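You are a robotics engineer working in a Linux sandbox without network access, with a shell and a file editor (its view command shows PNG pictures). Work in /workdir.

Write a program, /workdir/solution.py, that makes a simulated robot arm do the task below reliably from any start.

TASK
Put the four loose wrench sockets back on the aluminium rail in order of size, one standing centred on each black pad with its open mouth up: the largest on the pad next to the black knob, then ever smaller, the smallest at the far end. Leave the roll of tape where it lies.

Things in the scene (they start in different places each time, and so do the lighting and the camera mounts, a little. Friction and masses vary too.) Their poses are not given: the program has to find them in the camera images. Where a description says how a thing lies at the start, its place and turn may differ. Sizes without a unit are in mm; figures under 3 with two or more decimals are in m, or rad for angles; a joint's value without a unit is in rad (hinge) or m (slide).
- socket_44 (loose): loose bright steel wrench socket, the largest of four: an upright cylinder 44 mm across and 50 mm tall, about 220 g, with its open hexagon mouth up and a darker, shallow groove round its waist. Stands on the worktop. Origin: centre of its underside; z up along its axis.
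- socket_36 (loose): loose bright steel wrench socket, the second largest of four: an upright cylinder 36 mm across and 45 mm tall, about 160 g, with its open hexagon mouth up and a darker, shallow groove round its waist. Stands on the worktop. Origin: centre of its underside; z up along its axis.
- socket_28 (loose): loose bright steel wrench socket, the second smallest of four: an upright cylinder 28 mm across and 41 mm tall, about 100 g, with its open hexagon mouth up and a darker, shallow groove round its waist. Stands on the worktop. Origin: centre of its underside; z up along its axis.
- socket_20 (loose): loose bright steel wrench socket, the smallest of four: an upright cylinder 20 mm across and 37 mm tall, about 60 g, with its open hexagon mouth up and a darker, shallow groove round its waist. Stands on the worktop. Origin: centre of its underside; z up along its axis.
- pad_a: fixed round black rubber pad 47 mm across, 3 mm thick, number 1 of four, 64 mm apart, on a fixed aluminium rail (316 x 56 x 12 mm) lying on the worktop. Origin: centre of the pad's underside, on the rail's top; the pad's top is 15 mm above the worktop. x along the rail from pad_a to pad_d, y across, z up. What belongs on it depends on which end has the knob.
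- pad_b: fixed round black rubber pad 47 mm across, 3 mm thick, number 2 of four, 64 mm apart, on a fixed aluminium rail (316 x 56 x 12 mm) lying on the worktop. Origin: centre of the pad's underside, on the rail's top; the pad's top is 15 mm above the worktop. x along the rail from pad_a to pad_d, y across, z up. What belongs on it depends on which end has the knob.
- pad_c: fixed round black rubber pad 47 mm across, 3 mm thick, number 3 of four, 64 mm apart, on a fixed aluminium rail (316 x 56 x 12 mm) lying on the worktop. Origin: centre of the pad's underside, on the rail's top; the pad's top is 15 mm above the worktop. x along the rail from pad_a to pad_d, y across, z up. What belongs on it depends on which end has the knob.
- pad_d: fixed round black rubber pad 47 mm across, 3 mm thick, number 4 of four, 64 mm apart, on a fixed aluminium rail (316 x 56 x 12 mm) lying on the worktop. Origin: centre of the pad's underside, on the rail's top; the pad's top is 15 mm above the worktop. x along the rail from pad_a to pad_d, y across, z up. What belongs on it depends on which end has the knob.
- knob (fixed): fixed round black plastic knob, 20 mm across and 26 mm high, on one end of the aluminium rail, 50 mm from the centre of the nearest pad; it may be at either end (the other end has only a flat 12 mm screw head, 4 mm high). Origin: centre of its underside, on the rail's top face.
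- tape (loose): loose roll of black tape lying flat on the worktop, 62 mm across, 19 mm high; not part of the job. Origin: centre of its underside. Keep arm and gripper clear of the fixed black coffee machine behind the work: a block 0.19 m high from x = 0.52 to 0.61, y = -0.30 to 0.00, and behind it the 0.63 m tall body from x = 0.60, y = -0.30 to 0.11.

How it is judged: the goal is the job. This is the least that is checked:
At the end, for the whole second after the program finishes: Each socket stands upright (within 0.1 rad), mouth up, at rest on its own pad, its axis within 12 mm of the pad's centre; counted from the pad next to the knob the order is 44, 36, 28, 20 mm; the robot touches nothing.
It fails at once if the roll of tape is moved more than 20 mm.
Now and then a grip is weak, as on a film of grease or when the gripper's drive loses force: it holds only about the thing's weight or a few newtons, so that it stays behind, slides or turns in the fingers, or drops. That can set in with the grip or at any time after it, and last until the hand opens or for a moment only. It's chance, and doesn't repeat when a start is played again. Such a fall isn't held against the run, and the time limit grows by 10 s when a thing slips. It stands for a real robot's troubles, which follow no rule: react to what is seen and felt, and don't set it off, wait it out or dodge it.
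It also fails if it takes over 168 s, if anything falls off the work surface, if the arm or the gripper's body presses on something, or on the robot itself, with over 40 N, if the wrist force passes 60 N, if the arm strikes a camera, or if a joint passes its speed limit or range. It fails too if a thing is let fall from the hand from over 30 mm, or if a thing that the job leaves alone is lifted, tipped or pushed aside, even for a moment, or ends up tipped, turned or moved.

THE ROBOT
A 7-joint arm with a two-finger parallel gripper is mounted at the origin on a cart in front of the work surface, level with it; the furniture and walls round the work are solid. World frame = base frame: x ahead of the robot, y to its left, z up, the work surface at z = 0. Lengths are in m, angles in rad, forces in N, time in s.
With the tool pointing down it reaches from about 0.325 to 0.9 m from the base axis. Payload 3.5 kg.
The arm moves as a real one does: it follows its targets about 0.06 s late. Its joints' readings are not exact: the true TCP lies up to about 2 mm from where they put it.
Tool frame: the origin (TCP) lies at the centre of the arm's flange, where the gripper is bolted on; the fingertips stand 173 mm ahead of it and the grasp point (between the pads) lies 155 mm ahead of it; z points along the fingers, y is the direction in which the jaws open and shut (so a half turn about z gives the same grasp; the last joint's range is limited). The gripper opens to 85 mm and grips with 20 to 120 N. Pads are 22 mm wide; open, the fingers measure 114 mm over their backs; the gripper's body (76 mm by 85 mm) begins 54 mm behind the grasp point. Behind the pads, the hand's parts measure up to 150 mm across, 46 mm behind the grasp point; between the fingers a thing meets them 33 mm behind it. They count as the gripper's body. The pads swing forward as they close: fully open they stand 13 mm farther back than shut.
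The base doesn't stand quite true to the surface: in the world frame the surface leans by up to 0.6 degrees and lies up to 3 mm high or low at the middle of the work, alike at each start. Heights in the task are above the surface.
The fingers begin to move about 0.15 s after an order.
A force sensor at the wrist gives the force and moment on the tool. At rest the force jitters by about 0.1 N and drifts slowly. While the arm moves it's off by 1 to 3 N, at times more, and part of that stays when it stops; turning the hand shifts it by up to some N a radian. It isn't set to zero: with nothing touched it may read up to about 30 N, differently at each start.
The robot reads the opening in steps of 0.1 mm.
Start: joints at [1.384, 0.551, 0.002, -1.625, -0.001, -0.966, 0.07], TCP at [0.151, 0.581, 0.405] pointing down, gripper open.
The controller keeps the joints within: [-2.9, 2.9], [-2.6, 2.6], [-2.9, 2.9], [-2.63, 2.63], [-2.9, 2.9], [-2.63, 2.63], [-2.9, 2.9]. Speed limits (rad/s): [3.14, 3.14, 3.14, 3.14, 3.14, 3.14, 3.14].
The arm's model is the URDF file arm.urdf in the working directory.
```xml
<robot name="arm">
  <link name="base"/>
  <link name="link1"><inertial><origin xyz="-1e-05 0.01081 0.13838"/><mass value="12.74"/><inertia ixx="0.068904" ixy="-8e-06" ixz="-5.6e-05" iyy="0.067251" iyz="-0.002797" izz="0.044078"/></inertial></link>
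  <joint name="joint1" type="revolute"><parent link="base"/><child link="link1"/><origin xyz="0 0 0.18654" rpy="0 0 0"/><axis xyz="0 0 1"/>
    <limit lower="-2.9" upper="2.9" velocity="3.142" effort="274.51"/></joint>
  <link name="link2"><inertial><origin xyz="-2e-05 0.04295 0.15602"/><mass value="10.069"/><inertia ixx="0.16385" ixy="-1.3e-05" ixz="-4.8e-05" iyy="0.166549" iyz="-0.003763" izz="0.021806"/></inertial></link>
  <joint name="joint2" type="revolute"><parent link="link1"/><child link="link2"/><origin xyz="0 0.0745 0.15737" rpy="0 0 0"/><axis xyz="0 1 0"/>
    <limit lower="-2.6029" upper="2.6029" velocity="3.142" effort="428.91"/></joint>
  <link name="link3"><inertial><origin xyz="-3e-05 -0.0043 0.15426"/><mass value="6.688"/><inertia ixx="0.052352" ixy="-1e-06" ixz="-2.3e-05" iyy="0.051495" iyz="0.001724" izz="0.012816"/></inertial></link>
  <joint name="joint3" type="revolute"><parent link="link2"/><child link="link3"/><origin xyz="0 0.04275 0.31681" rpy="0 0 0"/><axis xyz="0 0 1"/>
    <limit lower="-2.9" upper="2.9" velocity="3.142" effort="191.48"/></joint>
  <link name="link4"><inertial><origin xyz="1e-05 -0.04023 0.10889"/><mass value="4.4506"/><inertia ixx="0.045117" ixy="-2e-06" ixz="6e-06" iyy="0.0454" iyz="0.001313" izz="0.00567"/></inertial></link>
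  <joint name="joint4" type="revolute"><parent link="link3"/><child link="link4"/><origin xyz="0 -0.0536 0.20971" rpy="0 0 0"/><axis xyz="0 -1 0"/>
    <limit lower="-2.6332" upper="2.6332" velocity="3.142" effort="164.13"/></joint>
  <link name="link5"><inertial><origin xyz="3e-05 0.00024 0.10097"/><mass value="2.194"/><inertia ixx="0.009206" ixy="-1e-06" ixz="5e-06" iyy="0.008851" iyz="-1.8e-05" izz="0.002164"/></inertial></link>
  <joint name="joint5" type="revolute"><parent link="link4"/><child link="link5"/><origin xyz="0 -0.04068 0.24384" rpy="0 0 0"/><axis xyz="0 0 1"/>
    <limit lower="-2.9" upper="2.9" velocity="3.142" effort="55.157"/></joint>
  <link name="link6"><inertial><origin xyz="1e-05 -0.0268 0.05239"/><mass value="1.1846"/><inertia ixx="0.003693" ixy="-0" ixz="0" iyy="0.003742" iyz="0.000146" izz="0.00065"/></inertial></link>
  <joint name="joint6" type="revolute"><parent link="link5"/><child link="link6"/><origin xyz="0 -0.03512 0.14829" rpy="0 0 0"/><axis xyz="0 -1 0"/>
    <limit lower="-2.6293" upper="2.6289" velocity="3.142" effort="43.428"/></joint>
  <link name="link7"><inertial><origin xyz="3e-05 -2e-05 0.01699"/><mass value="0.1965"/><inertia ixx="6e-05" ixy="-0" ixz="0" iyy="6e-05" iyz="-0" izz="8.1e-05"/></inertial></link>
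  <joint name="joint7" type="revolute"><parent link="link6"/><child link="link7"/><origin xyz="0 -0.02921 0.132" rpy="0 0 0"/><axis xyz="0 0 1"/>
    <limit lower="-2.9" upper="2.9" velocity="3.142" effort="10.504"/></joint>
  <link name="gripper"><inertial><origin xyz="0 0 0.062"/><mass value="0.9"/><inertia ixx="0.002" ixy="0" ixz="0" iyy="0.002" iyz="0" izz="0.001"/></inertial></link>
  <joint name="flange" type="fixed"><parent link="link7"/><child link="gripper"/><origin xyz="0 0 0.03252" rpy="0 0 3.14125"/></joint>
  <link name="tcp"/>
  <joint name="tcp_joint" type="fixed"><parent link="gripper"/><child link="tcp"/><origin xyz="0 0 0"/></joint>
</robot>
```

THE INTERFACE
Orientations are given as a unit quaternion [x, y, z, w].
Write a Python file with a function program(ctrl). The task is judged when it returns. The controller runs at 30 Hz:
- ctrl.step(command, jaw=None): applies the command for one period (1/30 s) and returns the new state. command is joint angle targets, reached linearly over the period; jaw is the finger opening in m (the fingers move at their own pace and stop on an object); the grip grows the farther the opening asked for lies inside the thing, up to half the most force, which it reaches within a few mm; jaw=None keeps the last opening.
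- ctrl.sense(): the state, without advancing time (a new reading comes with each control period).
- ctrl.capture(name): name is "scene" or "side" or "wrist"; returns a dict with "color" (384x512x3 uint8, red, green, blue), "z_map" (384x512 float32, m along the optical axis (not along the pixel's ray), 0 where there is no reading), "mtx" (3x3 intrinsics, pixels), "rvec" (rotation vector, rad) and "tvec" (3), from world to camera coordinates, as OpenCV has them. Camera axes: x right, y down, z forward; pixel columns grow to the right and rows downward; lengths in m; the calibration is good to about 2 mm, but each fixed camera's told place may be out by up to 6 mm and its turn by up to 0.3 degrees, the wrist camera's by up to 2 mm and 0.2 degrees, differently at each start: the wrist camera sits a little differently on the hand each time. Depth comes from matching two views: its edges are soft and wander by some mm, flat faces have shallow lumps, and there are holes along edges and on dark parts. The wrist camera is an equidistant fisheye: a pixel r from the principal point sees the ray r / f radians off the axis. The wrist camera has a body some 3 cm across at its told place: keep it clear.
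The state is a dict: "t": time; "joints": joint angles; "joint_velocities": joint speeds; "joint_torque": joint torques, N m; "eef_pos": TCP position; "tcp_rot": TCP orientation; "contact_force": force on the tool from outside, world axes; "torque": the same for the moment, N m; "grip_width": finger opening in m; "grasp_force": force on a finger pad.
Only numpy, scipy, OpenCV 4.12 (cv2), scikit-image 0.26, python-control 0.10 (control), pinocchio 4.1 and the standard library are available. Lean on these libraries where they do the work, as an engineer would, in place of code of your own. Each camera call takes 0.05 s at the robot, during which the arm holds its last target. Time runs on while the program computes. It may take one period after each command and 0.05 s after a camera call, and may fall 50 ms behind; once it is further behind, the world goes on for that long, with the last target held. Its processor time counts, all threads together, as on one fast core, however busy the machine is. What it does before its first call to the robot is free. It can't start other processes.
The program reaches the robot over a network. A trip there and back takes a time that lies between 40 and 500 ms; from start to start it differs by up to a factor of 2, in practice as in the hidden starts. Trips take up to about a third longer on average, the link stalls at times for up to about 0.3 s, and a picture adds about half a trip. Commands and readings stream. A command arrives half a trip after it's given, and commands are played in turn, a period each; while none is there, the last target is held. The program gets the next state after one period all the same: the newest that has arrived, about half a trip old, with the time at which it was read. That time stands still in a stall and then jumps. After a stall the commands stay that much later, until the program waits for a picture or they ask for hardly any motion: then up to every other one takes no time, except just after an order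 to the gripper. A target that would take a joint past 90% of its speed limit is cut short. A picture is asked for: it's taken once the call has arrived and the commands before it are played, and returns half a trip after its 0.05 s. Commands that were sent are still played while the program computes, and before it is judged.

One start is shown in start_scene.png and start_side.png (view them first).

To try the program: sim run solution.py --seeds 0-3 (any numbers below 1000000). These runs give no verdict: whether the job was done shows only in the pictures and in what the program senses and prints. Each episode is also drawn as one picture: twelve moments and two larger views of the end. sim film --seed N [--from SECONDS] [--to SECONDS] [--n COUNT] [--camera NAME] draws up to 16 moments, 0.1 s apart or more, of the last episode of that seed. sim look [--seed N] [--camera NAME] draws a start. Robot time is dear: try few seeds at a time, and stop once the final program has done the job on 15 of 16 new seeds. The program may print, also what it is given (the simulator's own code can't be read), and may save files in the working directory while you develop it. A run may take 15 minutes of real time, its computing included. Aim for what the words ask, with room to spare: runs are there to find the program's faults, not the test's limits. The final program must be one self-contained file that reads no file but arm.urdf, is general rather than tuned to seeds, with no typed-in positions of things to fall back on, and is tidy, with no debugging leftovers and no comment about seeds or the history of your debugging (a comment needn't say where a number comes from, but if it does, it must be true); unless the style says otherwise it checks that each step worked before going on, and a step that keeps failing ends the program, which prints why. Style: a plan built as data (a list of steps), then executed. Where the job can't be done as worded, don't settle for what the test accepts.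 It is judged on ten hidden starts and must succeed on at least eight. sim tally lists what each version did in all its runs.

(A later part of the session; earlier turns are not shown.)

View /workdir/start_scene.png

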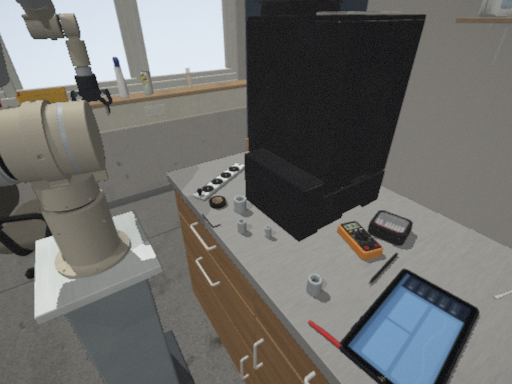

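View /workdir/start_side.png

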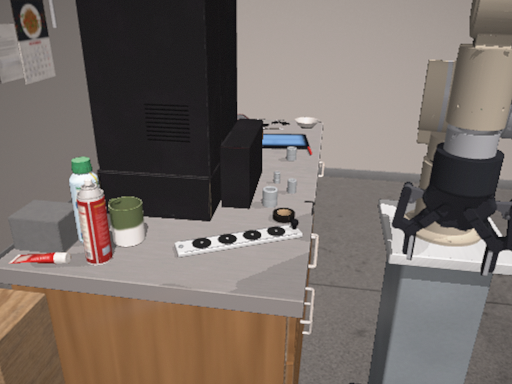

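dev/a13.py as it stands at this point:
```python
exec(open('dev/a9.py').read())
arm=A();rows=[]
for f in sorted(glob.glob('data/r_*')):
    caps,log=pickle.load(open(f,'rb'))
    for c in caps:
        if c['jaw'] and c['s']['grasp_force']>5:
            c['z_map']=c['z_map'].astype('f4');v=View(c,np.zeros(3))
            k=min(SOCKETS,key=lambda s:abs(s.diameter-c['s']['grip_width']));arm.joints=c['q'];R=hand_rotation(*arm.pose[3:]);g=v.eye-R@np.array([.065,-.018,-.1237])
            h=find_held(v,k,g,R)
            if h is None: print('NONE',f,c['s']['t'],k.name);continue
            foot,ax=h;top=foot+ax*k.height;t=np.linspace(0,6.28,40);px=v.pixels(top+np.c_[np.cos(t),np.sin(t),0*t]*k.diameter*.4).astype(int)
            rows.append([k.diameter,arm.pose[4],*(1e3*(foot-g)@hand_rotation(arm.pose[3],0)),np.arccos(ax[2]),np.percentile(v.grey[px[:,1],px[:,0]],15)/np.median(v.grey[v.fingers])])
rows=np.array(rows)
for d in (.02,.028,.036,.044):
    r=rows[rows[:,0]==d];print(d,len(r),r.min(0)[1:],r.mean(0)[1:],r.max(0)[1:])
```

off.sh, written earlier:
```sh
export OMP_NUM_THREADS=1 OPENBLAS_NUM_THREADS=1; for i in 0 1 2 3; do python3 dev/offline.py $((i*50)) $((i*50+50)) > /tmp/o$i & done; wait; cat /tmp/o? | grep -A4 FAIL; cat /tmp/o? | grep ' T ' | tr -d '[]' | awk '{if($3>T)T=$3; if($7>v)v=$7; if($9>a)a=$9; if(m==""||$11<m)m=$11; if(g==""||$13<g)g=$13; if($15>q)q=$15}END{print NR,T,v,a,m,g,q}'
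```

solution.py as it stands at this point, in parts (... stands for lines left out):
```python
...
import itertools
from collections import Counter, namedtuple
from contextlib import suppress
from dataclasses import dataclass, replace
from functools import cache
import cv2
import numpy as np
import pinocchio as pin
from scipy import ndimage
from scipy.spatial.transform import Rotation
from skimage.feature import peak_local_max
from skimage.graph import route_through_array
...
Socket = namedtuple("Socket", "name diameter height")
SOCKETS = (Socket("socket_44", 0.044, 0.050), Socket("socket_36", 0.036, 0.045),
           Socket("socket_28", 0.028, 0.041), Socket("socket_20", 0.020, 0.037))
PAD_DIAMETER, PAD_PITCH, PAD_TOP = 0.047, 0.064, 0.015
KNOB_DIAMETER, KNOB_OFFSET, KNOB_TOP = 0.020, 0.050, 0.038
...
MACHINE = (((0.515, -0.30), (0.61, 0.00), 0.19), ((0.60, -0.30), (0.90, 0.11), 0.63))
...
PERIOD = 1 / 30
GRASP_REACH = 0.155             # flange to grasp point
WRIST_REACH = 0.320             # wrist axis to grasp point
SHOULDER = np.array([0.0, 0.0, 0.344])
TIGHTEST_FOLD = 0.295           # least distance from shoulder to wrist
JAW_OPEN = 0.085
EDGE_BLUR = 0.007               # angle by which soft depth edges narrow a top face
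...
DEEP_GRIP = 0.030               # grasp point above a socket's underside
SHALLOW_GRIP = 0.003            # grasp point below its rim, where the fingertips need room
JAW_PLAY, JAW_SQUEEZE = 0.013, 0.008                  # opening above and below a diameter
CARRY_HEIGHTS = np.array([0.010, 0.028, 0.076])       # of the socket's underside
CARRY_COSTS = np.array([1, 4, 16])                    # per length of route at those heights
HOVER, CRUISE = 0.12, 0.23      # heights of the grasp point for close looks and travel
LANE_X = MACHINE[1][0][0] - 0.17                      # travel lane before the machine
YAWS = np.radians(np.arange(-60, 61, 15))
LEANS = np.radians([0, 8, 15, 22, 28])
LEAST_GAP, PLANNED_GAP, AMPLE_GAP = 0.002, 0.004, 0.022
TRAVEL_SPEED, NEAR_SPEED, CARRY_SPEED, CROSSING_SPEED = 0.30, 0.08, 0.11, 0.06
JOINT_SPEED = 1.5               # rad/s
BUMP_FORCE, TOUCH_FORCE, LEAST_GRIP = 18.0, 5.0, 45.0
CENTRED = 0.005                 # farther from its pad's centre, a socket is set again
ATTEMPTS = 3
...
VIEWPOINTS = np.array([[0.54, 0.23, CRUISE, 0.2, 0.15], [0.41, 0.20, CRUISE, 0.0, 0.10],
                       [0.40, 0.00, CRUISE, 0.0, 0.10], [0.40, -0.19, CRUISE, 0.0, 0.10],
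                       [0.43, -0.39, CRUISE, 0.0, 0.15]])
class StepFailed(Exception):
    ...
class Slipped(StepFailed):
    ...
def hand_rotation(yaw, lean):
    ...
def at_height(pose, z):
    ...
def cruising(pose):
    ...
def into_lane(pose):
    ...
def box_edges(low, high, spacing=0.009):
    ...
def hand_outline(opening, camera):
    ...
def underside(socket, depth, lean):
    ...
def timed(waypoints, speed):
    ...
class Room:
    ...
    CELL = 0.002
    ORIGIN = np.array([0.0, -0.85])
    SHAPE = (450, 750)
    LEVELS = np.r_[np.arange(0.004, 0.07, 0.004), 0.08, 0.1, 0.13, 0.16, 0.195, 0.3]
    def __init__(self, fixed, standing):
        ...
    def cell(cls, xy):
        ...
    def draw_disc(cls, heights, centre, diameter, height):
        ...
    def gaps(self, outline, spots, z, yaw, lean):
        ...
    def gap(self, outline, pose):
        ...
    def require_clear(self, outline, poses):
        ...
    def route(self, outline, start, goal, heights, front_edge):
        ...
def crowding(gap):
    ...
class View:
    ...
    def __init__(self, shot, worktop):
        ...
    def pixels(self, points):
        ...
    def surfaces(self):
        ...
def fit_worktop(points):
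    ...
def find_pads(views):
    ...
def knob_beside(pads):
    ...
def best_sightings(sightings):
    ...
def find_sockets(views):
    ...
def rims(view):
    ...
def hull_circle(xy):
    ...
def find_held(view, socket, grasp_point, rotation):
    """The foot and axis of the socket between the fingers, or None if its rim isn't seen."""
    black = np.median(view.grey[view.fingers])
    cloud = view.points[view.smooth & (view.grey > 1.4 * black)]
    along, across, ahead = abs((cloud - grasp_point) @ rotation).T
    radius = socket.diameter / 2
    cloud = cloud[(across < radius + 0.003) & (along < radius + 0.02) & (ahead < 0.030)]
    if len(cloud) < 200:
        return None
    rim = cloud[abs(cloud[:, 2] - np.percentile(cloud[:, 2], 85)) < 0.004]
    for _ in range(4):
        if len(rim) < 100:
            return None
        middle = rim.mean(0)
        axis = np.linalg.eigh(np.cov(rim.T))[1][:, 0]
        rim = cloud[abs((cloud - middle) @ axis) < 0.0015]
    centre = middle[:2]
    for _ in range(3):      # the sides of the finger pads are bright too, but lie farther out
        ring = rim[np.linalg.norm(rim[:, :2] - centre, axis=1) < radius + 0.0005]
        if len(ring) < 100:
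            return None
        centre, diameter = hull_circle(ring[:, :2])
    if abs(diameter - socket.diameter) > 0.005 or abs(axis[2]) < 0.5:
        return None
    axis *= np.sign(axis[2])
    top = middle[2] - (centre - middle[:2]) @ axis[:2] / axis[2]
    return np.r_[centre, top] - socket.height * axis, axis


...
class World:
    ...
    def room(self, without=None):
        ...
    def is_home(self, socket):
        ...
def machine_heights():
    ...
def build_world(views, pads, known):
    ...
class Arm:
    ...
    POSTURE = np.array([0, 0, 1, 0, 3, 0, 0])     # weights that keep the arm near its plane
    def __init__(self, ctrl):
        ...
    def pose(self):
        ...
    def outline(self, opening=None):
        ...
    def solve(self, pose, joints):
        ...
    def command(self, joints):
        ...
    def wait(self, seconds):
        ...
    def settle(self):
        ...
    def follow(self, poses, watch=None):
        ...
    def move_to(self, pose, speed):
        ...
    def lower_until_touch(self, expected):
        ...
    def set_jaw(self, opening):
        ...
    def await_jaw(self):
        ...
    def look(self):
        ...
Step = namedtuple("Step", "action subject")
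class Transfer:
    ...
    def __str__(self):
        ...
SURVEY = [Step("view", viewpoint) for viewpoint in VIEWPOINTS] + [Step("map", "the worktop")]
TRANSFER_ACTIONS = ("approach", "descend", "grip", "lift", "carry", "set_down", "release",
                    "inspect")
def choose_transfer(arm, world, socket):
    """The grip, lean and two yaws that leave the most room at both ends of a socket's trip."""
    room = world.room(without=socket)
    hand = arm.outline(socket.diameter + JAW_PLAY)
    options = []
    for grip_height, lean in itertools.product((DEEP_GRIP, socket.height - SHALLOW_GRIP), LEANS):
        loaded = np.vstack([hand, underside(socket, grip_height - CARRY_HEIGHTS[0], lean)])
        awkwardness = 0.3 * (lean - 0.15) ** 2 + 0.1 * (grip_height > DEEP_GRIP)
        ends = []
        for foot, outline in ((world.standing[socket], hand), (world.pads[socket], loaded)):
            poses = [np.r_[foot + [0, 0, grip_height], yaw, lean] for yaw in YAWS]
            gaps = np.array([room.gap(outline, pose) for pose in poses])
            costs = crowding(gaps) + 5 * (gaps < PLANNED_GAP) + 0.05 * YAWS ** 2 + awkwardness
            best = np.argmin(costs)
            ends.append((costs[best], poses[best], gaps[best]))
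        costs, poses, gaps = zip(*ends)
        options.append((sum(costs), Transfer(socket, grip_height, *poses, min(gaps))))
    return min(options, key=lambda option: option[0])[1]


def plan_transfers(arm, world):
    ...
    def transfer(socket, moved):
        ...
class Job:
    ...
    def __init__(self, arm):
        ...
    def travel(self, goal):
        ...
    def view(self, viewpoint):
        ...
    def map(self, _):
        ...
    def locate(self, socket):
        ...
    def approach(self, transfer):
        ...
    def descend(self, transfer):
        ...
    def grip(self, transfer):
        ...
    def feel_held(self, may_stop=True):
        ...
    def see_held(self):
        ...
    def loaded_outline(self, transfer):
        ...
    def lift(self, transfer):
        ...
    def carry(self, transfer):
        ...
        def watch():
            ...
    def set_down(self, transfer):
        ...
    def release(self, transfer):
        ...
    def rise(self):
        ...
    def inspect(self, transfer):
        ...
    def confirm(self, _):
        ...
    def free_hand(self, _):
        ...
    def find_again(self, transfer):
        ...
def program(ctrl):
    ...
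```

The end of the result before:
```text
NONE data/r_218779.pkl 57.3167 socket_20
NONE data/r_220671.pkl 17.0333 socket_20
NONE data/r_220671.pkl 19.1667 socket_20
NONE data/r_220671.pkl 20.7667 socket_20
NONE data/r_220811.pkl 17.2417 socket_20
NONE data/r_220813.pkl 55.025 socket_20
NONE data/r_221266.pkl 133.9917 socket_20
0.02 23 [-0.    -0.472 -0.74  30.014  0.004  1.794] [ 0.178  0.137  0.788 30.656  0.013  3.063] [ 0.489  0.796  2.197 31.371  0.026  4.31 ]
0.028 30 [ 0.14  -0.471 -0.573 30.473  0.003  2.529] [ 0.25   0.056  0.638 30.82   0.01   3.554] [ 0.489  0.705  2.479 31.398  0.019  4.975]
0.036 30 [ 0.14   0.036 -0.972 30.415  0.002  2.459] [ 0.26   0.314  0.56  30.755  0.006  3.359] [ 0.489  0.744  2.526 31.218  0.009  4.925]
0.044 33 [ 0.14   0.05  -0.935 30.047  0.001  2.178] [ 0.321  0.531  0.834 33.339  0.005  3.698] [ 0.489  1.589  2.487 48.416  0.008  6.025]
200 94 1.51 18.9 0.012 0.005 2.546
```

```bash
cd /workdir; python3 - <<'E'
s=open('solution.py').read()
def between(a,b,new):
    global s
    i=s.index(a);j=s.index(b,i) if b else len(s);s=s[:i]+new+s[j:]
between("    cloud = cloud[(across < radius + 0.003)","    if abs(diameter - socket.diameter) > 0.005",'''    near = (across < radius + 0.003) & (along < radius + 0.02) & (ahead < 0.030)
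    cloud, core = cloud[near], cloud[near & (across < radius / 2)]
    if len(core) < 100:
        return None
    # Grow the rim from between the fingers, since the sides of their pads are bright too.
    rim = core[abs(core[:, 2] - np.percentile(core[:, 2], 70)) < 0.002]
    for _ in range(5):
        if len(rim) < 50:
            return None
        middle = rim.mean(0)
        axis = np.linalg.eigh(np.cov(rim.T))[1][:, 0]
        centre, diameter = hull_circle(rim[:, :2])
        rim = cloud[(abs((cloud - middle) @ axis) < 0.0015)
                    & (np.linalg.norm(cloud[:, :2] - centre, axis=1) < radius + 0.0005)]
''')
open('solution.py','w').write(s)
E
python3 dev/a13.py;  sim run dev/inject.py --seeds 3-4 | cut -c1-150 | grep -v -e 'in hand' -e '  leg'
```

```text
NONE data/r_218779.pkl 57.3167 socket_20
0.02 29 [-0.    -0.573 -0.839 30.006  0.003  1.794] [ 0.208  0.09   1.026 30.715  0.012  3.343] [ 0.489  0.769  2.474 31.374  0.025  7.057]
0.028 30 [ 0.14  -0.465 -0.639 30.471  0.003  2.529] [ 0.25   0.066  0.633 30.817  0.01   3.554] [ 0.489  0.706  2.506 31.392  0.018  4.975]
0.036 30 [ 0.14   0.018 -0.966 30.409  0.003  2.459] [ 0.26   0.314  0.561 30.754  0.006  3.359] [ 0.489  0.747  2.507 31.218  0.009  4.925]
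0.044 33 [ 0.14   0.048 -0.937 30.038  0.001  2.178] [ 0.321  0.529  0.843 33.34   0.004  3.698] [ 0.489  1.571  2.494 48.416  0.008  6.025]
seed 3: ran (137.79 s, 3.63 s of it while the program computed)
  peaks (forces smoothed over 0.04 s; joint_speed as a share of its limit): {'wrist_N': 10.85, 'joint_speed': 0.48}
  printed:
    10.3 map the worktop
    [('socket_28', [0.456, -0.049, 0.03, 0.0, 0.384], [0.516, 0.206, 0.045, 0.0, 0.384], 0.021), ('socket_44', [0.433, -0.163, 0.03, 0.0, 0.262], [0.3
    10.3 approach socket_28
    INJECT 1 17.7667
    carry (socket_28) failed at 19.6 s: the socket is not seen upright in the hand
    19.6 free_hand the hand
    [('socket_28', [0.465, 0.091, 0.03, -0.262, 0.14], [0.516, 0.206, 0.045, 0.0, 0.14], 0.021), ('socket_44', [0.433, -0.163, 0.03, 0.0, 0.262], [0.3
    25.5 approach socket_28
    socket_28 is on its pad, 0.7 mm off centre
    41.0 approach socket_44
    INJECT 3 46.95
    lift (socket_44) failed at 47.8 s: the socket has slid 10 mm and turned 0.00 rad
    47.8 free_hand the hand
    [('socket_44', [0.433, -0.164, 0.03, 0.0, 0.262], [0.397, 0.157, 0.045, 0.0, 0.262], 0.016), ('socket_36', [0.404, -0.341, 0.03, 0.0, 0.14], [0.45
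    53.7 approach socket_44
    socket_44 is on its pad, 0.6 mm off centre
    70.8 approach socket_36
    INJECT 5 83.1333
    carry (socket_36) failed at 83.7 s: the socket has slid 28 mm and turned 0.00 rad
    83.7 free_hand the hand
    [('socket_36', [0.461, 0.108, 0.03, -1.047, 0.14], [0.457, 0.181, 0.045, 0.262, 0.14], 0.022), ('socket_20', [0.479, -0.359, 0.03, 0.0, 0.384], [0
    92.0 approach socket_36
    socket_36 is on its pad, 0.3 mm off centre
    109.8 approach socket_20
    socket_20 is on its pad, 0.5 mm off centre
    Done: all four sockets stand on their pads.
    data/r_221706.pkl
seed 4: ran (166.97 s, 4.57 s of it while the program computed)
  peaks (forces smoothed over 0.04 s; joint_speed as a share of its limit): {'wrist_N': 18.23, 'joint_speed': 0.47}
  printed:
    10.2 map the worktop
    [('socket_44', [0.419, -0.047, 0.03, -0.785, 0.14], [0.604, 0.239, 0.045, 0.0, 0.14], 0.016), ('socket_20', [0.419, -0.115, 0.03, 0.0, 0.14], [0.4
    10.2 approach socket_44
    INJECT 1 17.8417
    carry (socket_44) failed at 21.8 s: the socket is not seen upright in the hand
    21.8 free_hand the hand
    find_again (socket_44) failed at 27.5 s: socket_44 is not seen standing mouth up
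    27.5 free_hand the hand
    36.6 map the worktop
    [('socket_44', [0.425, 0.056, 0.03, 0.0, 0.14], [0.604, 0.239, 0.045, 0.0, 0.14], 0.016), ('socket_20', [0.42, -0.115, 0.03, 0.0, 0.14], [0.414, 0
    36.6 approach socket_44
    socket_44 is on its pad, 2.7 mm off centre
    55.6 approach socket_20
    INJECT 3 61.6583
    lift (socket_20) failed at 62.5 s: the socket has slid 10 mm and turned 0.03 rad
    62.5 free_hand the hand
    [('socket_20', [0.419, -0.116, 0.03, 0.0, 0.14], [0.414, 0.212, 0.045, 0.0, 0.14], 0.029), ('socket_28', [0.369, -0.283, 0.03, 0.0, 0.14], [0.478,
    68.2 approach socket_20
    grip (socket_20) failed at 72.9 s: the grip has weakened to 4.5 N
    72.9 free_hand the hand
    [('socket_20', [0.42, -0.117, 0.03, 0.0, 0.14], [0.414, 0.212, 0.045, 0.0, 0.14], 0.029), ('socket_28', [0.369, -0.283, 0.03, 0.0, 0.14], [0.478, 
    76.4 approach socket_20
    INJECT 5 85.875
    carry (socket_20) failed at 86.2 s: the socket has slid 17 mm and turned 0.01 rad
    86.2 free_hand the hand
    [('socket_20', [0.411, 0.152, 0.03, -1.047, 0.489], [0.414, 0.212, 0.045, 0.0, 0.489], 0.014), ('socket_28', [0.369, -0.283, 0.03, 0.0, 0.14], [0.
    94.0 approach socket_20
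    socket_20 is on its pad, 0.2 mm off centre
    110.6 approach socket_28
    socket_28 is on its pad, 0.2 mm off centre
    130.9 approach socket_36
    carry (socket_36) failed at 140.7 s: the grip has weakened to 17.7 N
    140.7 free_hand the hand
    [('socket_36', [0.422, -0.266, 0.03, 0.0, 0.14], [0.541, 0.23, 0.045, 0.0, 0.14], 0.022)]
    144.6 approach socket_36
    socket_36 is on its pad, 0.5 mm off centre
    Done: all four sockets stand on their pads.
    data/r_221753.pkl
seed 3 drawn, picture: /workdir/pics/film_21_3.png
seed 4 drawn, picture: /workdir/pics/film_21_4.png
2 run
```

```bash
cd /workdir; python3 - <<'E'
s=open('solution.py').read()
s=s.replace('''    black = np.median(view.grey[view.fingers])
    cloud = view.points[view.smooth & (view.grey > 1.4 * black)]
''','''    cloud = view.points[view.smooth]
''').replace("# Grow the rim from between the fingers, since the sides of their pads are bright too.","# Grow the rim outwards from midway between the fingers, whose pads adjoin it.")
open('solution.py','w').write(s)
E
python3 dev/a13.py; cat > dev/a14.py <<'E'
exec(open('dev/a9.py').read())
for f in('data/r_221753.pkl','data/r_221706.pkl'):
    caps,log=pickle.load(open(f,'rb'));print(len(caps))
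    if len(caps)<55:
        caps,log,V,w=load(f);print([(k.name,(1000*(p-w.pads[k])[:2]).round(1).tolist()) for k,p in find_sockets(V[-1:]).items()])
    else:
        for c in caps:c['z_map']=c['z_map'].astype('f4')
        np.set_printoptions(precision=4);print([(round(c['s']['t']),find_sockets([View(c,np.zeros(3))]).get(SOCKETS[0])) for c in caps if abs(c['s']['t']-55.6)<.3 or c is caps[-1]])
        cv2.imwrite('m.png',np.hstack([c['color'][...,::-1] for c in caps if 48<c['s']['t']<55.9 or c is caps[-1]]))
E
python3 dev/a14.py
```

View /workdir/m.png

```text
0.02 39 [-0.    -0.443 -0.202 30.002  0.001  1.223] [ 0.239  0.175  1.38  30.624  0.011  3.31 ] [ 0.489  1.015  2.945 31.37   0.028  6.951]
0.028 39 [ 0.14  -0.459 -0.433 30.227  0.003  2.496] [ 0.231  0.056  0.979 30.735  0.01   3.395] [ 0.489  0.693  2.878 31.387  0.018  4.957]
0.036 41 [ 0.14   0.012 -0.898 30.104  0.003  2.457] [ 0.228  0.349  0.865 30.637  0.006  3.2  ] [ 0.489  0.768  2.97  31.216  0.009  4.925]
0.044 42 [ 0.14   0.018 -0.984 30.041  0.001  2.178] [ 0.293  0.664  1.221 32.685  0.004  3.52 ] [ 0.489  1.711  2.689 48.413  0.008  6.029]
52
[('socket_44', [-2.5, 1.9]), ('socket_20', [-0.4, -0.6]), ('socket_36', [-0.6, 0.5]), ('socket_28', [-0.4, -0.7])]
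43
[('socket_20', [-0.7, -0.1]), ('socket_44', [-0.2, -0.0]), ('socket_28', [-0.3, 0.1]), ('socket_36', [-0.6, 0.1])]
```

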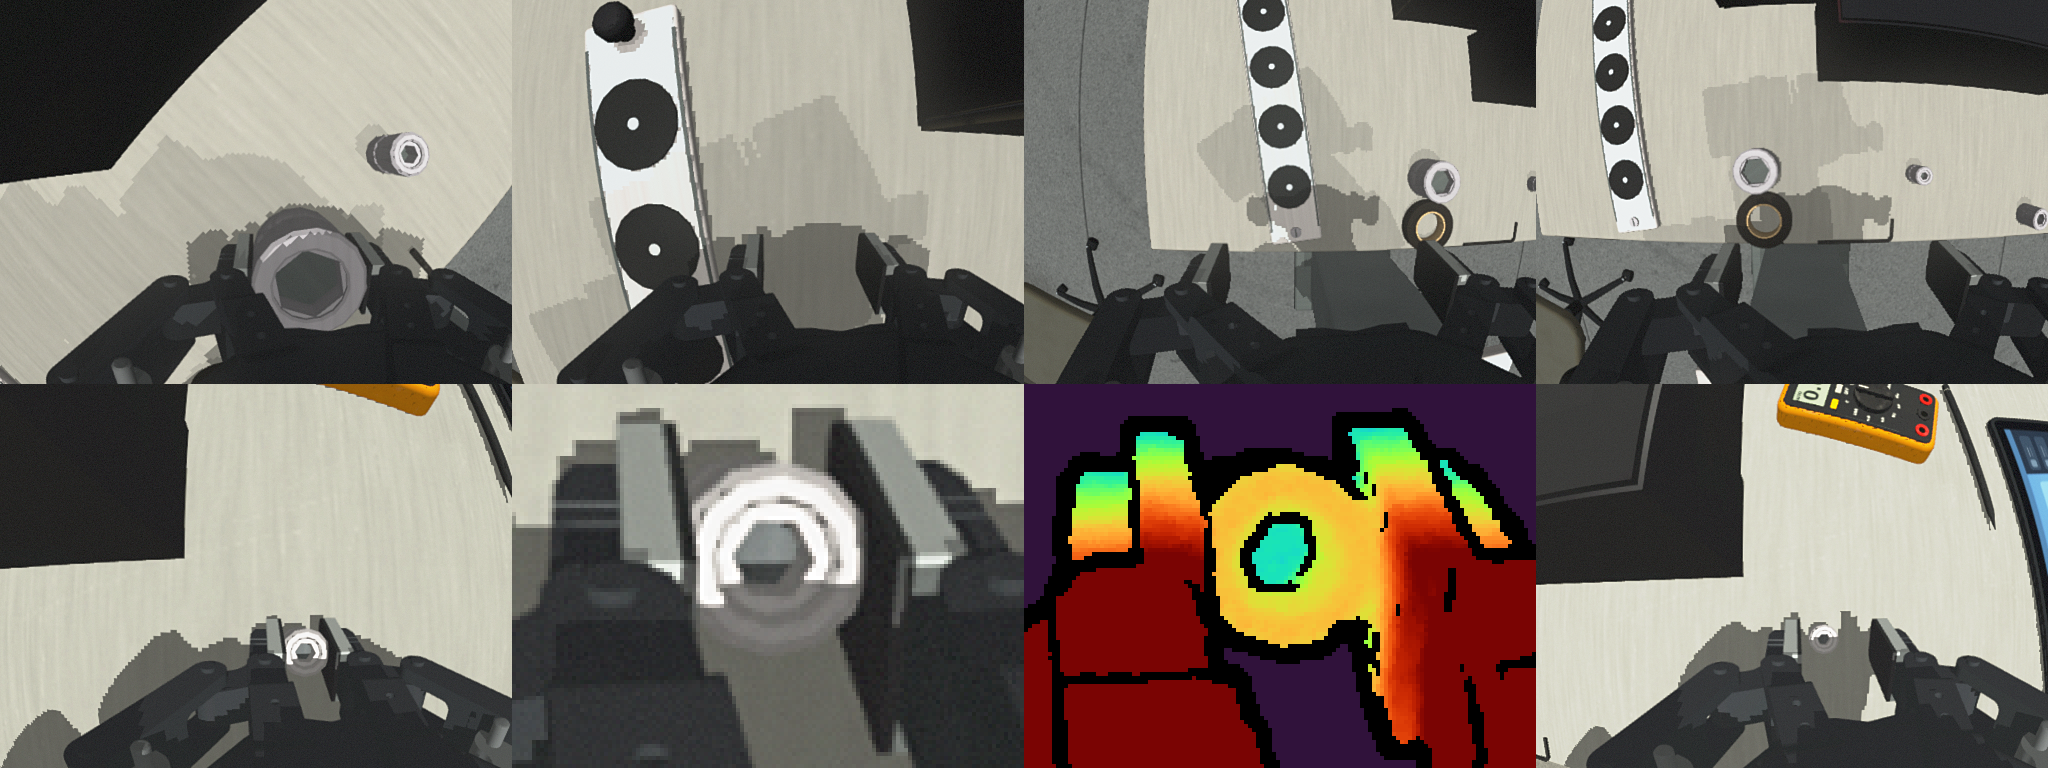

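```bash
cd /workdir; cat > dev/a15.py <<'E'
exec(open('dev/a9.py').read())
caps,log=pickle.load(open('data/r_221753.pkl','rb'));arm=A()
F=np.array([l[2]['contact_force'] for l in log]);d=F-np.median(F,0);last=-9
for (q,j,s),f in zip(log,d):
    if np.linalg.norm(f)>8 and s['t']-last>.5: arm.joints=q;last=s['t'];print(s['t'],f,arm.pose,j,s['grasp_force'])
E
python3 dev/a15.py
sed -i 's/0.3 \* (lean - 0.15) \*\* 2/0.3 * (lean - 0.25) ** 2/' solution.py; cp solution.py dev/solution_dbg.py; sed -i '/# DBG$/d' solution.py; bash dev/off.sh; awk 'length>100' solution.py; sed -n '305,520p' solution.py
```

```bash
cd /workdir; sed -n '585,$p' solution.py
```

```text
15.8667 [-0.557  2.687 14.492] [ 0.419 -0.046  0.027 -0.785  0.14 ] 0.036 62.76770353317261
61.3583 [-1.098  1.43   8.737] [ 0.419 -0.115  0.027 -0.     0.14 ] 0.012 59.71265494823456
72.4583 [-2.189  3.073 23.718] [ 0.419 -0.116  0.027  0.     0.14 ] 0.012 39.09276723861694
73.2917 [-2.892  1.649 23.425] [ 0.419 -0.116  0.027  0.     0.14 ] 0.012 44.42498803138733
73.8917 [-1.342  1.268 11.314] [ 0.419 -0.116  0.026  0.     0.14 ] 0.012 59.647048115730286
80.6083 [-1.366  1.122  8.915] [ 0.42  -0.117  0.027 -0.     0.14 ] 0.012 59.68093514442444
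108.3417 [-4.255  1.21   7.805] [ 0.414  0.213  0.043 -0.     0.489] 0.033 59.94970500469208
116.3583 [-0.005  1.399  8.39 ] [ 0.37  -0.282  0.027 -0.     0.14 ] 0.02 60.133845806121826
128.675 [-2.766  0.349  9.121] [0.477 0.222 0.043 0.    0.14 ] 0.041 59.929665327072144
137.3417 [ 0.334  0.979 13.31 ] [ 0.458 -0.459  0.026  0.     0.14 ] 0.027999999999999997 61.68281435966492
142.2417 [-1.472  1.246  9.735] [ 0.421 -0.265  0.03   0.     0.14 ] 0.027999999999999997 64.24233913421631
160.65 [-2.729  0.208  8.101] [0.54  0.231 0.043 0.    0.14 ] 0.048999999999999995 60.76433300971985
200 95 1.51 18.5 0.012 0.005 2.546
    row = centre + np.outer((np.arange(4) - 1.5) * PAD_PITCH, along)
    if abs(row - pads[np.argsort(pads @ along)]).max() > 0.004:
        raise StepFailed("the pads seen are not evenly spaced in a row")

    points = np.vstack([view.points[view.valid & ~view.fingers] for view in views])
    tall = points[abs(points[:, 2] - KNOB_TOP) < 0.008, :2]
    votes = [np.sum(np.linalg.norm(tall - end, axis=1) < KNOB_DIAMETER / 2)
             for end in (knob_beside(row), knob_beside(row[::-1]))]
    if max(votes) < 30 + 3 * min(votes):
        raise StepFailed("the knob is not seen at one end of the rail")
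    return row if votes[0] > votes[1] else row[::-1]


def knob_beside(pads):
    return pads[0] + (pads[0] - pads[1]) * KNOB_OFFSET / PAD_PITCH


def best_sightings(sightings):
    """Of the sightings (spot, eye, ...) of each thing, the one from most nearly above."""
    best = []
    for sighting in sorted(sightings, key=lambda s: np.linalg.norm(s[0][:2] - s[1][:2])):
        if all(np.linalg.norm(sighting[0][:2] - other[0][:2]) > 0.015 for other in best):
            best.append(sighting)
    return best


def find_sockets(views):
    """The foot (centre of the underside) of each socket seen standing mouth up."""
    sightings = [(foot, view.eye, socket) for view in views for socket, foot in rims(view)]
    return {socket: foot for foot, _, socket in reversed(best_sightings(sightings))}


def rims(view):
    """Yield (socket, foot) for each level ring with a socket's size, height and mouth."""
    cloud = view.points[view.valid & ~view.fingers]
    cloud = cloud[(cloud[:, 2] > 0.020) & (cloud[:, 2] < 0.075)]
    tall = cloud[cloud[:, 2] > 0.031]
    cells = tuple(np.clip(Room.cell(tall), 0, np.subtract(Room.SHAPE, 1)).T)
    occupied = np.zeros(Room.SHAPE, np.uint8)
    occupied[cells] = 1
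    labels = cv2.connectedComponents(occupied)[1][cells]
    for label in np.flatnonzero(np.bincount(labels) > 60):
        blob = tall[labels == label]
        top = np.percentile(blob[:, 2], 85)
        rim = blob[abs(blob[:, 2] - top) < 0.003]
        centre, diameter = hull_circle(rim[:, :2])
        diameter += EDGE_BLUR * np.linalg.norm(view.eye - rim.mean(0))
        widest = 2 * np.linalg.norm(rim[:, :2] - centre, axis=1).max()
        middle = cloud[np.linalg.norm(cloud[:, :2] - centre, axis=1) < 0.3 * diameter, 2]
        hollow = len(middle) > 0 and np.percentile(middle, 10) < top - 0.004
        socket = min(SOCKETS, key=lambda s: abs(s.diameter - diameter))
        base = min((0.0, PAD_TOP), key=lambda z: abs(z + socket.height - top))
        if (hollow and widest < diameter + 0.006 and abs(socket.diameter - diameter) < 0.0035
                and abs(base + socket.height - top) < 0.004):
            yield socket, np.r_[centre, base]


def hull_circle(xy):
    """Centre and diameter of the circle that matches the points' convex hull."""
    hull = cv2.moments(cv2.convexHull(np.float32(xy * 1000)))
    area = max(hull["m00"], 1.0)
    return np.array([hull["m10"], hull["m01"]]) / area / 1000, 2 * np.sqrt(area / np.pi) / 1000


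def find_held(view, socket, grasp_point, rotation):
    """The foot and axis of the socket between the fingers, or None if its rim isn't seen."""
    cloud = view.points[view.smooth]
    along, across, ahead = abs((cloud - grasp_point) @ rotation).T
    radius = socket.diameter / 2
    near = (across < radius + 0.003) & (along < radius + 0.02) & (ahead < 0.030)
    cloud, core = cloud[near], cloud[near & (across < radius / 2)]
    if len(core) < 100:
        return None
    # Grow the rim outwards from midway between the fingers, whose pads adjoin it.
    rim = core[abs(core[:, 2] - np.percentile(core[:, 2], 70)) < 0.002]
    for _ in range(5):
        if len(rim) < 50:
            return None
        middle = rim.mean(0)
        axis = np.linalg.eigh(np.cov(rim.T))[1][:, 0]
        centre, diameter = hull_circle(rim[:, :2])
        rim = cloud[(abs((cloud - middle) @ axis) < 0.0015)
                    & (np.linalg.norm(cloud[:, :2] - centre, axis=1) < radius + 0.0005)]
    if abs(diameter - socket.diameter) > 0.005 or abs(axis[2]) < 0.5:
        return None
    axis *= np.sign(axis[2])
    top = middle[2] - (centre - middle[:2]) @ axis[:2] / axis[2]
    return np.r_[centre, top] - socket.height * axis, axis


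@dataclass
class World:
    fixed: np.ndarray           # height map of all but the sockets
    front_edge: float           # x of the worktop's edge
    pads: dict                  # socket -> centre of the top of its pad
    standing: dict              # socket -> foot

    def room(self, without=None):
        return Room(self.fixed, {s: foot for s, foot in self.standing.items() if s != without})

    def is_home(self, socket):
        return np.linalg.norm(self.standing[socket] - self.pads[socket]) < CENTRED


def machine_heights():
    heights = np.zeros(Room.SHAPE, np.float32)
    for near, far, height in MACHINE:
        (x0, y0), (x1, y1) = Room.cell([near, far])
        heights[x0:x1 + 1, y0:y1 + 1] = height
    return heights


def build_world(views, pads, known):
    """The sockets' places, and a height map of the rest that adds to the known one."""
    standing = find_sockets(views)
    missing = [socket.name for socket in SOCKETS if socket not in standing]
    if missing:
        raise StepFailed(f"not seen standing mouth up: {', '.join(missing)}")
    points = np.vstack([view.surfaces() for view in views])
    cells = Room.cell(points)
    inside = ((cells >= 0) & (cells < Room.SHAPE)).all(1)
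    heights = np.zeros(Room.SHAPE, np.float32)
    np.maximum.at(heights, tuple(cells[inside].T), np.float32(points[inside, 2]))
    for socket, foot in standing.items():
        Room.draw_disc(heights, foot, socket.diameter + 0.012, foot[2])
    heights = cv2.dilate(cv2.medianBlur(heights, 3), np.ones((3, 3)))
    Room.draw_disc(heights, knob_beside(pads), KNOB_DIAMETER + 0.002, KNOB_TOP)
    front_edge = np.percentile(points[abs(points[:, 2]) < 0.003, 0], 0.5)
    return World(np.maximum(heights, known), front_edge,
                 {socket: np.r_[pad, PAD_TOP] for socket, pad in zip(SOCKETS, pads)}, standing)


# ---------------------------------------------------------------- the arm

class Arm:
    """Cartesian moves, the gripper and the wrist camera, over a delayed link."""

    POSTURE = np.array([0, 0, 1, 0, 3, 0, 0])     # weights that keep the arm near its plane

    def __init__(self, ctrl):
        self.ctrl = ctrl
        self.model = pin.buildModelFromUrdf("arm.urdf")
        self.data = self.model.createData()
        self.tcp = self.model.getFrameId("tcp")
        self.worktop = np.zeros(3)
        self.state = ctrl.sense()
        self.joints = np.array(self.state["joints"])
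        self.opening = JAW_OPEN
        self.camera_offsets, self.picture_times = [], []
        self.camera = None          # in tool axes from the grasp point
        self.delay = None           # from giving a command to reading its effect
        self.look()

    @property
    def pose(self):
        """The pose last commanded."""
        pin.framesForwardKinematics(self.model, self.data, self.joints)
        flange = self.data.oMf[self.tcp]
        heading = flange.rotation[:, 0]
        point = flange.translation + GRASP_REACH * flange.rotation[:, 2]
        point[2] -= self.worktop @ [*point[:2], 1]
        return np.r_[point, np.arctan2(heading[1], heading[0]), np.arcsin(heading[2])]

    def outline(self, opening=None):
        return hand_outline(opening or self.opening, self.camera)

    def solve(self, pose, joints):
        """Joint angles for a pose, near the given ones, with the least twist in the arm."""
        rotation = hand_rotation(*pose[3:])
        flange = pose[:3] + [0, 0, self.worktop @ [*pose[:2], 1]] - GRASP_REACH * rotation[:, 2]
        system = np.zeros((13, 13))
        system[:7, :7] = np.diag(self.POSTURE + 0.5)
        for _ in range(6):
            jacobian = pin.computeFrameJacobian(self.model, self.data, joints, self.tcp,
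                                                pin.LOCAL_WORLD_ALIGNED)
            now = pin.updateFramePlacement(self.model, self.data, self.tcp)
            error = np.r_[flange - now.translation, pin.log3(rotation @ now.rotation.T)]
            system[7:, :7], system[:7, 7:] = jacobian, jacobian.T
            joints = joints + np.linalg.solve(system, np.r_[-self.POSTURE * joints, error])[:7]
        if abs(error).max() > 1e-4 or (abs(joints) > self.model.upperPositionLimit - 0.02).any():
            raise StepFailed(f"the pose {pose.round(3)} is out of reach")
        return joints

    def command(self, joints):
        self.joints = joints
        self.state = self.ctrl.step(joints)

    def wait(self, seconds):
        for _ in range(round(seconds / PERIOD)):
            self.command(self.joints)

    def settle(self):
        """Wait until the readings show the arm at rest on its target."""
        for _ in range(round(3.0 / PERIOD)):
            self.command(self.joints)
            if (abs(self.state["joints"] - self.joints).max() < 0.002
                    and abs(self.state["joint_velocities"]).max() < 0.02):
                return
        raise StepFailed("the arm does not reach its target")

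    def follow(self, poses, watch=None):
        """Play the poses.  On a bump, back off.  watch() is called each period, and may raise."""
        track = np.array(list(itertools.accumulate(
            poses, lambda joints, pose: self.solve(pose, joints), initial=self.joints)))
        haste = abs(np.diff(track, axis=0)).max() / (JOINT_SPEED * PERIOD)
        if haste > 3:
            raise StepFailed("the move would swing the arm about")
        if haste > 1:
            track = ndimage.zoom(track, (haste, 1), order=1, mode="nearest")
        unloaded = self.state["contact_force"]
        for i, joints in enumerate(track):
            self.command(joints)
            if np.linalg.norm(self.state["contact_force"] - unloaded) > BUMP_FORCE:
                for earlier in track[i::-1][:round(self.delay / PERIOD) + 8]:
                    self.command(earlier)
                raise StepFailed("the hand bumped into something")
```

```text
    socket: Socket
    grip_height: float
    pick: np.ndarray
    place: np.ndarray
    gap: float
    width: float = None
    foot_in_hand: np.ndarray = None

    def __str__(self):
        return self.socket.name


SURVEY = [Step("view", viewpoint) for viewpoint in VIEWPOINTS] + [Step("map", "the worktop")]
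TRANSFER_ACTIONS = ("approach", "descend", "grip", "lift", "carry", "set_down", "release",
                    "inspect")


def choose_transfer(arm, world, socket):
    """The grip, lean and two yaws that leave the most room at both ends of a socket's trip."""
    room = world.room(without=socket)
    hand = arm.outline(socket.diameter + JAW_PLAY)
    options = []
    for grip_height, lean in itertools.product((DEEP_GRIP, socket.height - SHALLOW_GRIP), LEANS):
        loaded = np.vstack([hand, underside(socket, grip_height - CARRY_HEIGHTS[0], lean)])
        awkwardness = 0.3 * (lean - 0.25) ** 2 + 0.1 * (grip_height > DEEP_GRIP)
        ends = []
        for foot, outline in ((world.standing[socket], hand), (world.pads[socket], loaded)):
            poses = [np.r_[foot + [0, 0, grip_height], yaw, lean] for yaw in YAWS]
            gaps = np.array([room.gap(outline, pose) for pose in poses])
            costs = crowding(gaps) + 5 * (gaps < PLANNED_GAP) + 0.05 * YAWS ** 2 + awkwardness
            best = np.argmin(costs)
            ends.append((costs[best], poses[best], gaps[best]))
        costs, poses, gaps = zip(*ends)
        options.append((sum(costs), Transfer(socket, grip_height, *poses, min(gaps))))
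    return min(options, key=lambda option: option[0])[1]


def plan_transfers(arm, world):
    """Steps for all sockets not yet home: if there is room, those nearest the rail first."""
    @cache
    def transfer(socket, moved):
        standing = world.standing | {other: world.pads[other] for other in moved}
        return choose_transfer(arm, replace(world, standing=standing), socket)

    rail = np.mean(list(world.pads.values()), axis=0)
    waiting = sorted((socket for socket in SOCKETS if not world.is_home(socket)),
                     key=lambda socket: abs(world.standing[socket][1] - rail[1]))
    for order in itertools.permutations(waiting):
        trips = [(socket, frozenset(order[:i])) for i, socket in enumerate(order)]
        if all(transfer(*trip).gap >= PLANNED_GAP for trip in trips):
            return [Step(action, transfer(*trip)) for trip in trips
                    for action in TRANSFER_ACTIONS] + [Step("confirm", "the rail")]
    raise StepFailed("in no order is there room to move all the sockets")


# ---------------------------------------------------------------- executing

class Job:
    """The plan's actions.  Each checks its result, and may return steps to add to the plan."""

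    def __init__(self, arm):
        self.arm = arm
        self.room = Room(machine_heights(), {})
        self.world = None
        self.pads = None
        self.views = []
        self.holding = None

    def travel(self, goal):
        """Move the empty hand: up, along the lane before the machine if need be, and down."""
        start = self.arm.pose
        outline = self.arm.outline()
        first, last = cruising(start), cruising(goal)
        lane = [*into_lane(first), *into_lane(last)[::-1]]
        short = np.linalg.norm(first[:2] - last[:2]) < 0.25
        if short and all(self.room.gap(outline, pose) > 0.015
                         for pose in np.linspace(first, last, 9)):
            lane = []
        poses = timed([start, first, *lane, last, goal], TRAVEL_SPEED)
        self.room.require_clear(outline, poses[poses[:, 2] > HOVER - 0.01])
        self.arm.follow(poses)

    def view(self, viewpoint):
        self.travel(viewpoint)
        if self.arm.opening < JAW_OPEN:
            self.arm.set_jaw(JAW_OPEN)
            self.arm.await_jaw()
        self.views.append(self.arm.look())

    def map(self, _):
        views, self.views = self.views, []
        if self.pads is None:
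            self.arm.worktop = self.arm.worktop + fit_worktop(
                np.vstack([view.surfaces()[::7] for view in views]))
            views = [View(view.shot, self.arm.worktop) for view in views]
            self.pads = find_pads(views)
        known = self.world.fixed if self.world else machine_heights()
        self.world = build_world(views, self.pads, known)
        self.room = self.world.room()
        return plan_transfers(self.arm, self.world)

    def locate(self, socket):
        """Update a socket's place from a close look."""
        foot = find_sockets([self.arm.look()]).get(socket)
        if foot is None:
            raise StepFailed(f"{socket.name} is not seen standing mouth up")
        self.world.standing[socket] = foot
        return foot

    def approach(self, transfer):
        self.arm.set_jaw(transfer.socket.diameter + JAW_PLAY)
        self.travel(at_height(transfer.pick, HOVER))
        foot = self.locate(transfer.socket)
        transfer.pick[:2] = foot[:2]

    def descend(self, transfer):
        self.room = self.world.room(without=transfer.socket)
        poses = timed([self.arm.pose, at_height(transfer.pick, HOVER - 0.02), transfer.pick],
                      NEAR_SPEED)
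        self.room.require_clear(self.arm.outline(), poses)
        self.arm.follow(poses)
        self.arm.settle()

    def grip(self, transfer):
        self.holding = transfer
        self.arm.set_jaw(transfer.socket.diameter - JAW_SQUEEZE)
        self.arm.await_jaw()
        transfer.width = self.arm.state["grip_width"]
        if abs(transfer.width - transfer.socket.diameter) > 0.004:
            raise StepFailed(f"the fingers stopped {transfer.width * 1000:.1f} mm apart")
        self.feel_held()

    def feel_held(self, may_stop=True):
        """Check the fingers' readings.  A weak grip is a fault where the socket can be put down."""
        width, force = self.arm.state["grip_width"], self.arm.state["grasp_force"]
        if width < self.holding.width - 0.004:
            raise Slipped("the socket has left the fingers")
        if may_stop and force < LEAST_GRIP:
            raise Slipped(f"the grip has weakened to {force:.1f} N")

    def see_held(self):
        """Check that the socket still sits upright in the hand where it was gripped."""
        view = self.arm.look()
        rotation = hand_rotation(*self.arm.pose[3:])
        grasp_point = view.eye - rotation @ self.arm.camera
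        held = find_held(view, self.holding.socket, grasp_point, rotation)
        if held is None:
            raise Slipped("the socket is not seen upright in the hand")
        foot, axis = held
        self.holding.foot_in_hand = (foot - grasp_point) @ rotation
        sag = grasp_point[2] - self.holding.grip_height - foot[2]
        tilt = np.arccos(axis[2])
        if sag > 0.0035 or tilt > 0.08:
            raise Slipped(f"the socket has slid {sag * 1000:.0f} mm and turned {tilt:.2f} rad")
        self.feel_held()

    def loaded_outline(self, transfer):
        """The held socket, and the hand with room to open."""
        return np.vstack([self.arm.outline(transfer.socket.diameter + JAW_PLAY),
                          underside(transfer.socket, transfer.grip_height, transfer.pick[4])])

    def lift(self, transfer):
        """Lift the socket to the lowest carrying height at which it is clear of things."""
        outline = self.loaded_outline(transfer)
        poses = [at_height(transfer.pick, z) for z in CARRY_HEIGHTS + transfer.grip_height]
        clear = (pose for pose in poses if self.room.gap(outline, pose) >= PLANNED_GAP)
        self.arm.move_to(next(clear, poses[-1]), NEAR_SPEED)
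        self.see_held()

    def carry(self, transfer):
        """Carry the socket close above the worktop, checking it before and after each climb."""
        outline = self.loaded_outline(transfer)
        low, over_rail, _ = heights = CARRY_HEIGHTS + transfer.grip_height
        path = self.room.route(outline, self.arm.pose, at_height(transfer.place, over_rail),
                               heights, self.world.front_edge)
        is_low = path[:, 2] < low + 0.002
        climbs = np.flatnonzero(is_low[:-1] & ~is_low[1:])
        stops = sorted({0, *climbs, *(climbs + 1), len(path) - 1})
        legs = [timed(path[first:last + 1], CARRY_SPEED if is_low[first] else CROSSING_SPEED)
                for first, last in itertools.pairwise(stops)]
        self.room.require_clear(outline, np.vstack(legs))

        def watch():
            lowered = at_height(self.arm.pose, low)
            self.feel_held(may_stop=self.room.gap(outline, lowered) > LEAST_GAP)

        for poses in legs:
            self.arm.follow(poses, watch)
            self.see_held()

    def set_down(self, transfer):
        pad = self.world.pads[transfer.socket]
        transfer.place[:3] = pad - hand_rotation(*transfer.place[3:]) @ transfer.foot_in_hand
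        self.arm.move_to(at_height(transfer.place, self.arm.pose[2]), NEAR_SPEED)
        if not self.arm.lower_until_touch(transfer.place[2]):
            raise Slipped("the pad was not felt")

    def release(self, transfer):
        self.arm.set_jaw(transfer.socket.diameter + JAW_PLAY)
        self.arm.await_jaw()
        if self.arm.state["grip_width"] < transfer.socket.diameter + JAW_PLAY / 2:
            raise StepFailed("the fingers did not open")
        self.holding = None
        self.rise()

    def rise(self):
        pose = self.arm.pose
        if pose[2] < HOVER - 0.005:
            self.arm.move_to(at_height(pose, HOVER), 1.5 * NEAR_SPEED)

    def inspect(self, transfer):
        foot = self.locate(transfer.socket)
        self.room = self.world.room()
        miss = np.linalg.norm(foot - self.world.pads[transfer.socket])
        if miss >= CENTRED:
            raise StepFailed(f"it stands {miss * 1000:.0f} mm from its pad's centre")
        print(f"{transfer} is on its pad, {miss * 1000:.1f} mm off centre")

    def confirm(self, _):
        """A last look at the whole rail."""
        x, y, _ = np.mean(list(self.world.pads.values()), axis=0)
        self.view(np.array([x - 0.07, y + 0.02, CRUISE + 0.04, 0.0, 0.1]))
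        seen = find_sockets([self.views.pop()])
        self.world.standing.update(seen)
        astray = [s.name for s in SOCKETS if s not in seen or not self.world.is_home(s)]
        if astray:
            raise StepFailed(f"not seen in place: {', '.join(astray)}")

    def free_hand(self, _):
        """Lower whatever is still in the fingers onto what lies beneath, let go and rise."""
        self.views = []
        self.arm.wait(self.arm.delay)
        if self.holding:
            if self.arm.state["grip_width"] > self.holding.socket.diameter - JAW_SQUEEZE + 0.002:
                row, column = Room.cell(self.arm.pose)
                beneath = self.world.fixed[row - 5:row + 6, column - 5:column + 6].max()
                self.arm.lower_until_touch(beneath + self.holding.grip_height)
                self.release(self.holding)
            self.holding = None
        self.rise()

    def find_again(self, transfer):
        """Look for a socket where the hand let it go, and plan the rest."""
        self.locate(transfer.socket)
        self.room = self.world.room()
        return plan_transfers(self.arm, self.world)


def program(ctrl):
    job = Job(Arm(ctrl))
    plan = list(SURVEY)
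    failures = Counter()
    while plan:
        action, subject = plan.pop(0)
        try:
            plan += getattr(job, action)(subject) or []
        except StepFailed as reason:
            step = f"{action} ({subject})"
            failures[step] += 1
            print(f"{step} failed at {job.arm.state['t']:.1f} s: {reason}")
            if failures[step] == ATTEMPTS:
                print(f"Giving up: {step} has failed {ATTEMPTS} times.")
                with suppress(StepFailed):
                    job.free_hand(None)
                return
            look = [Step("find_again", subject)] if isinstance(reason, Slipped) else SURVEY
            plan = [Step("free_hand", "the hand"), *look]
    print("Done: all four sockets stand on their pads.")
```

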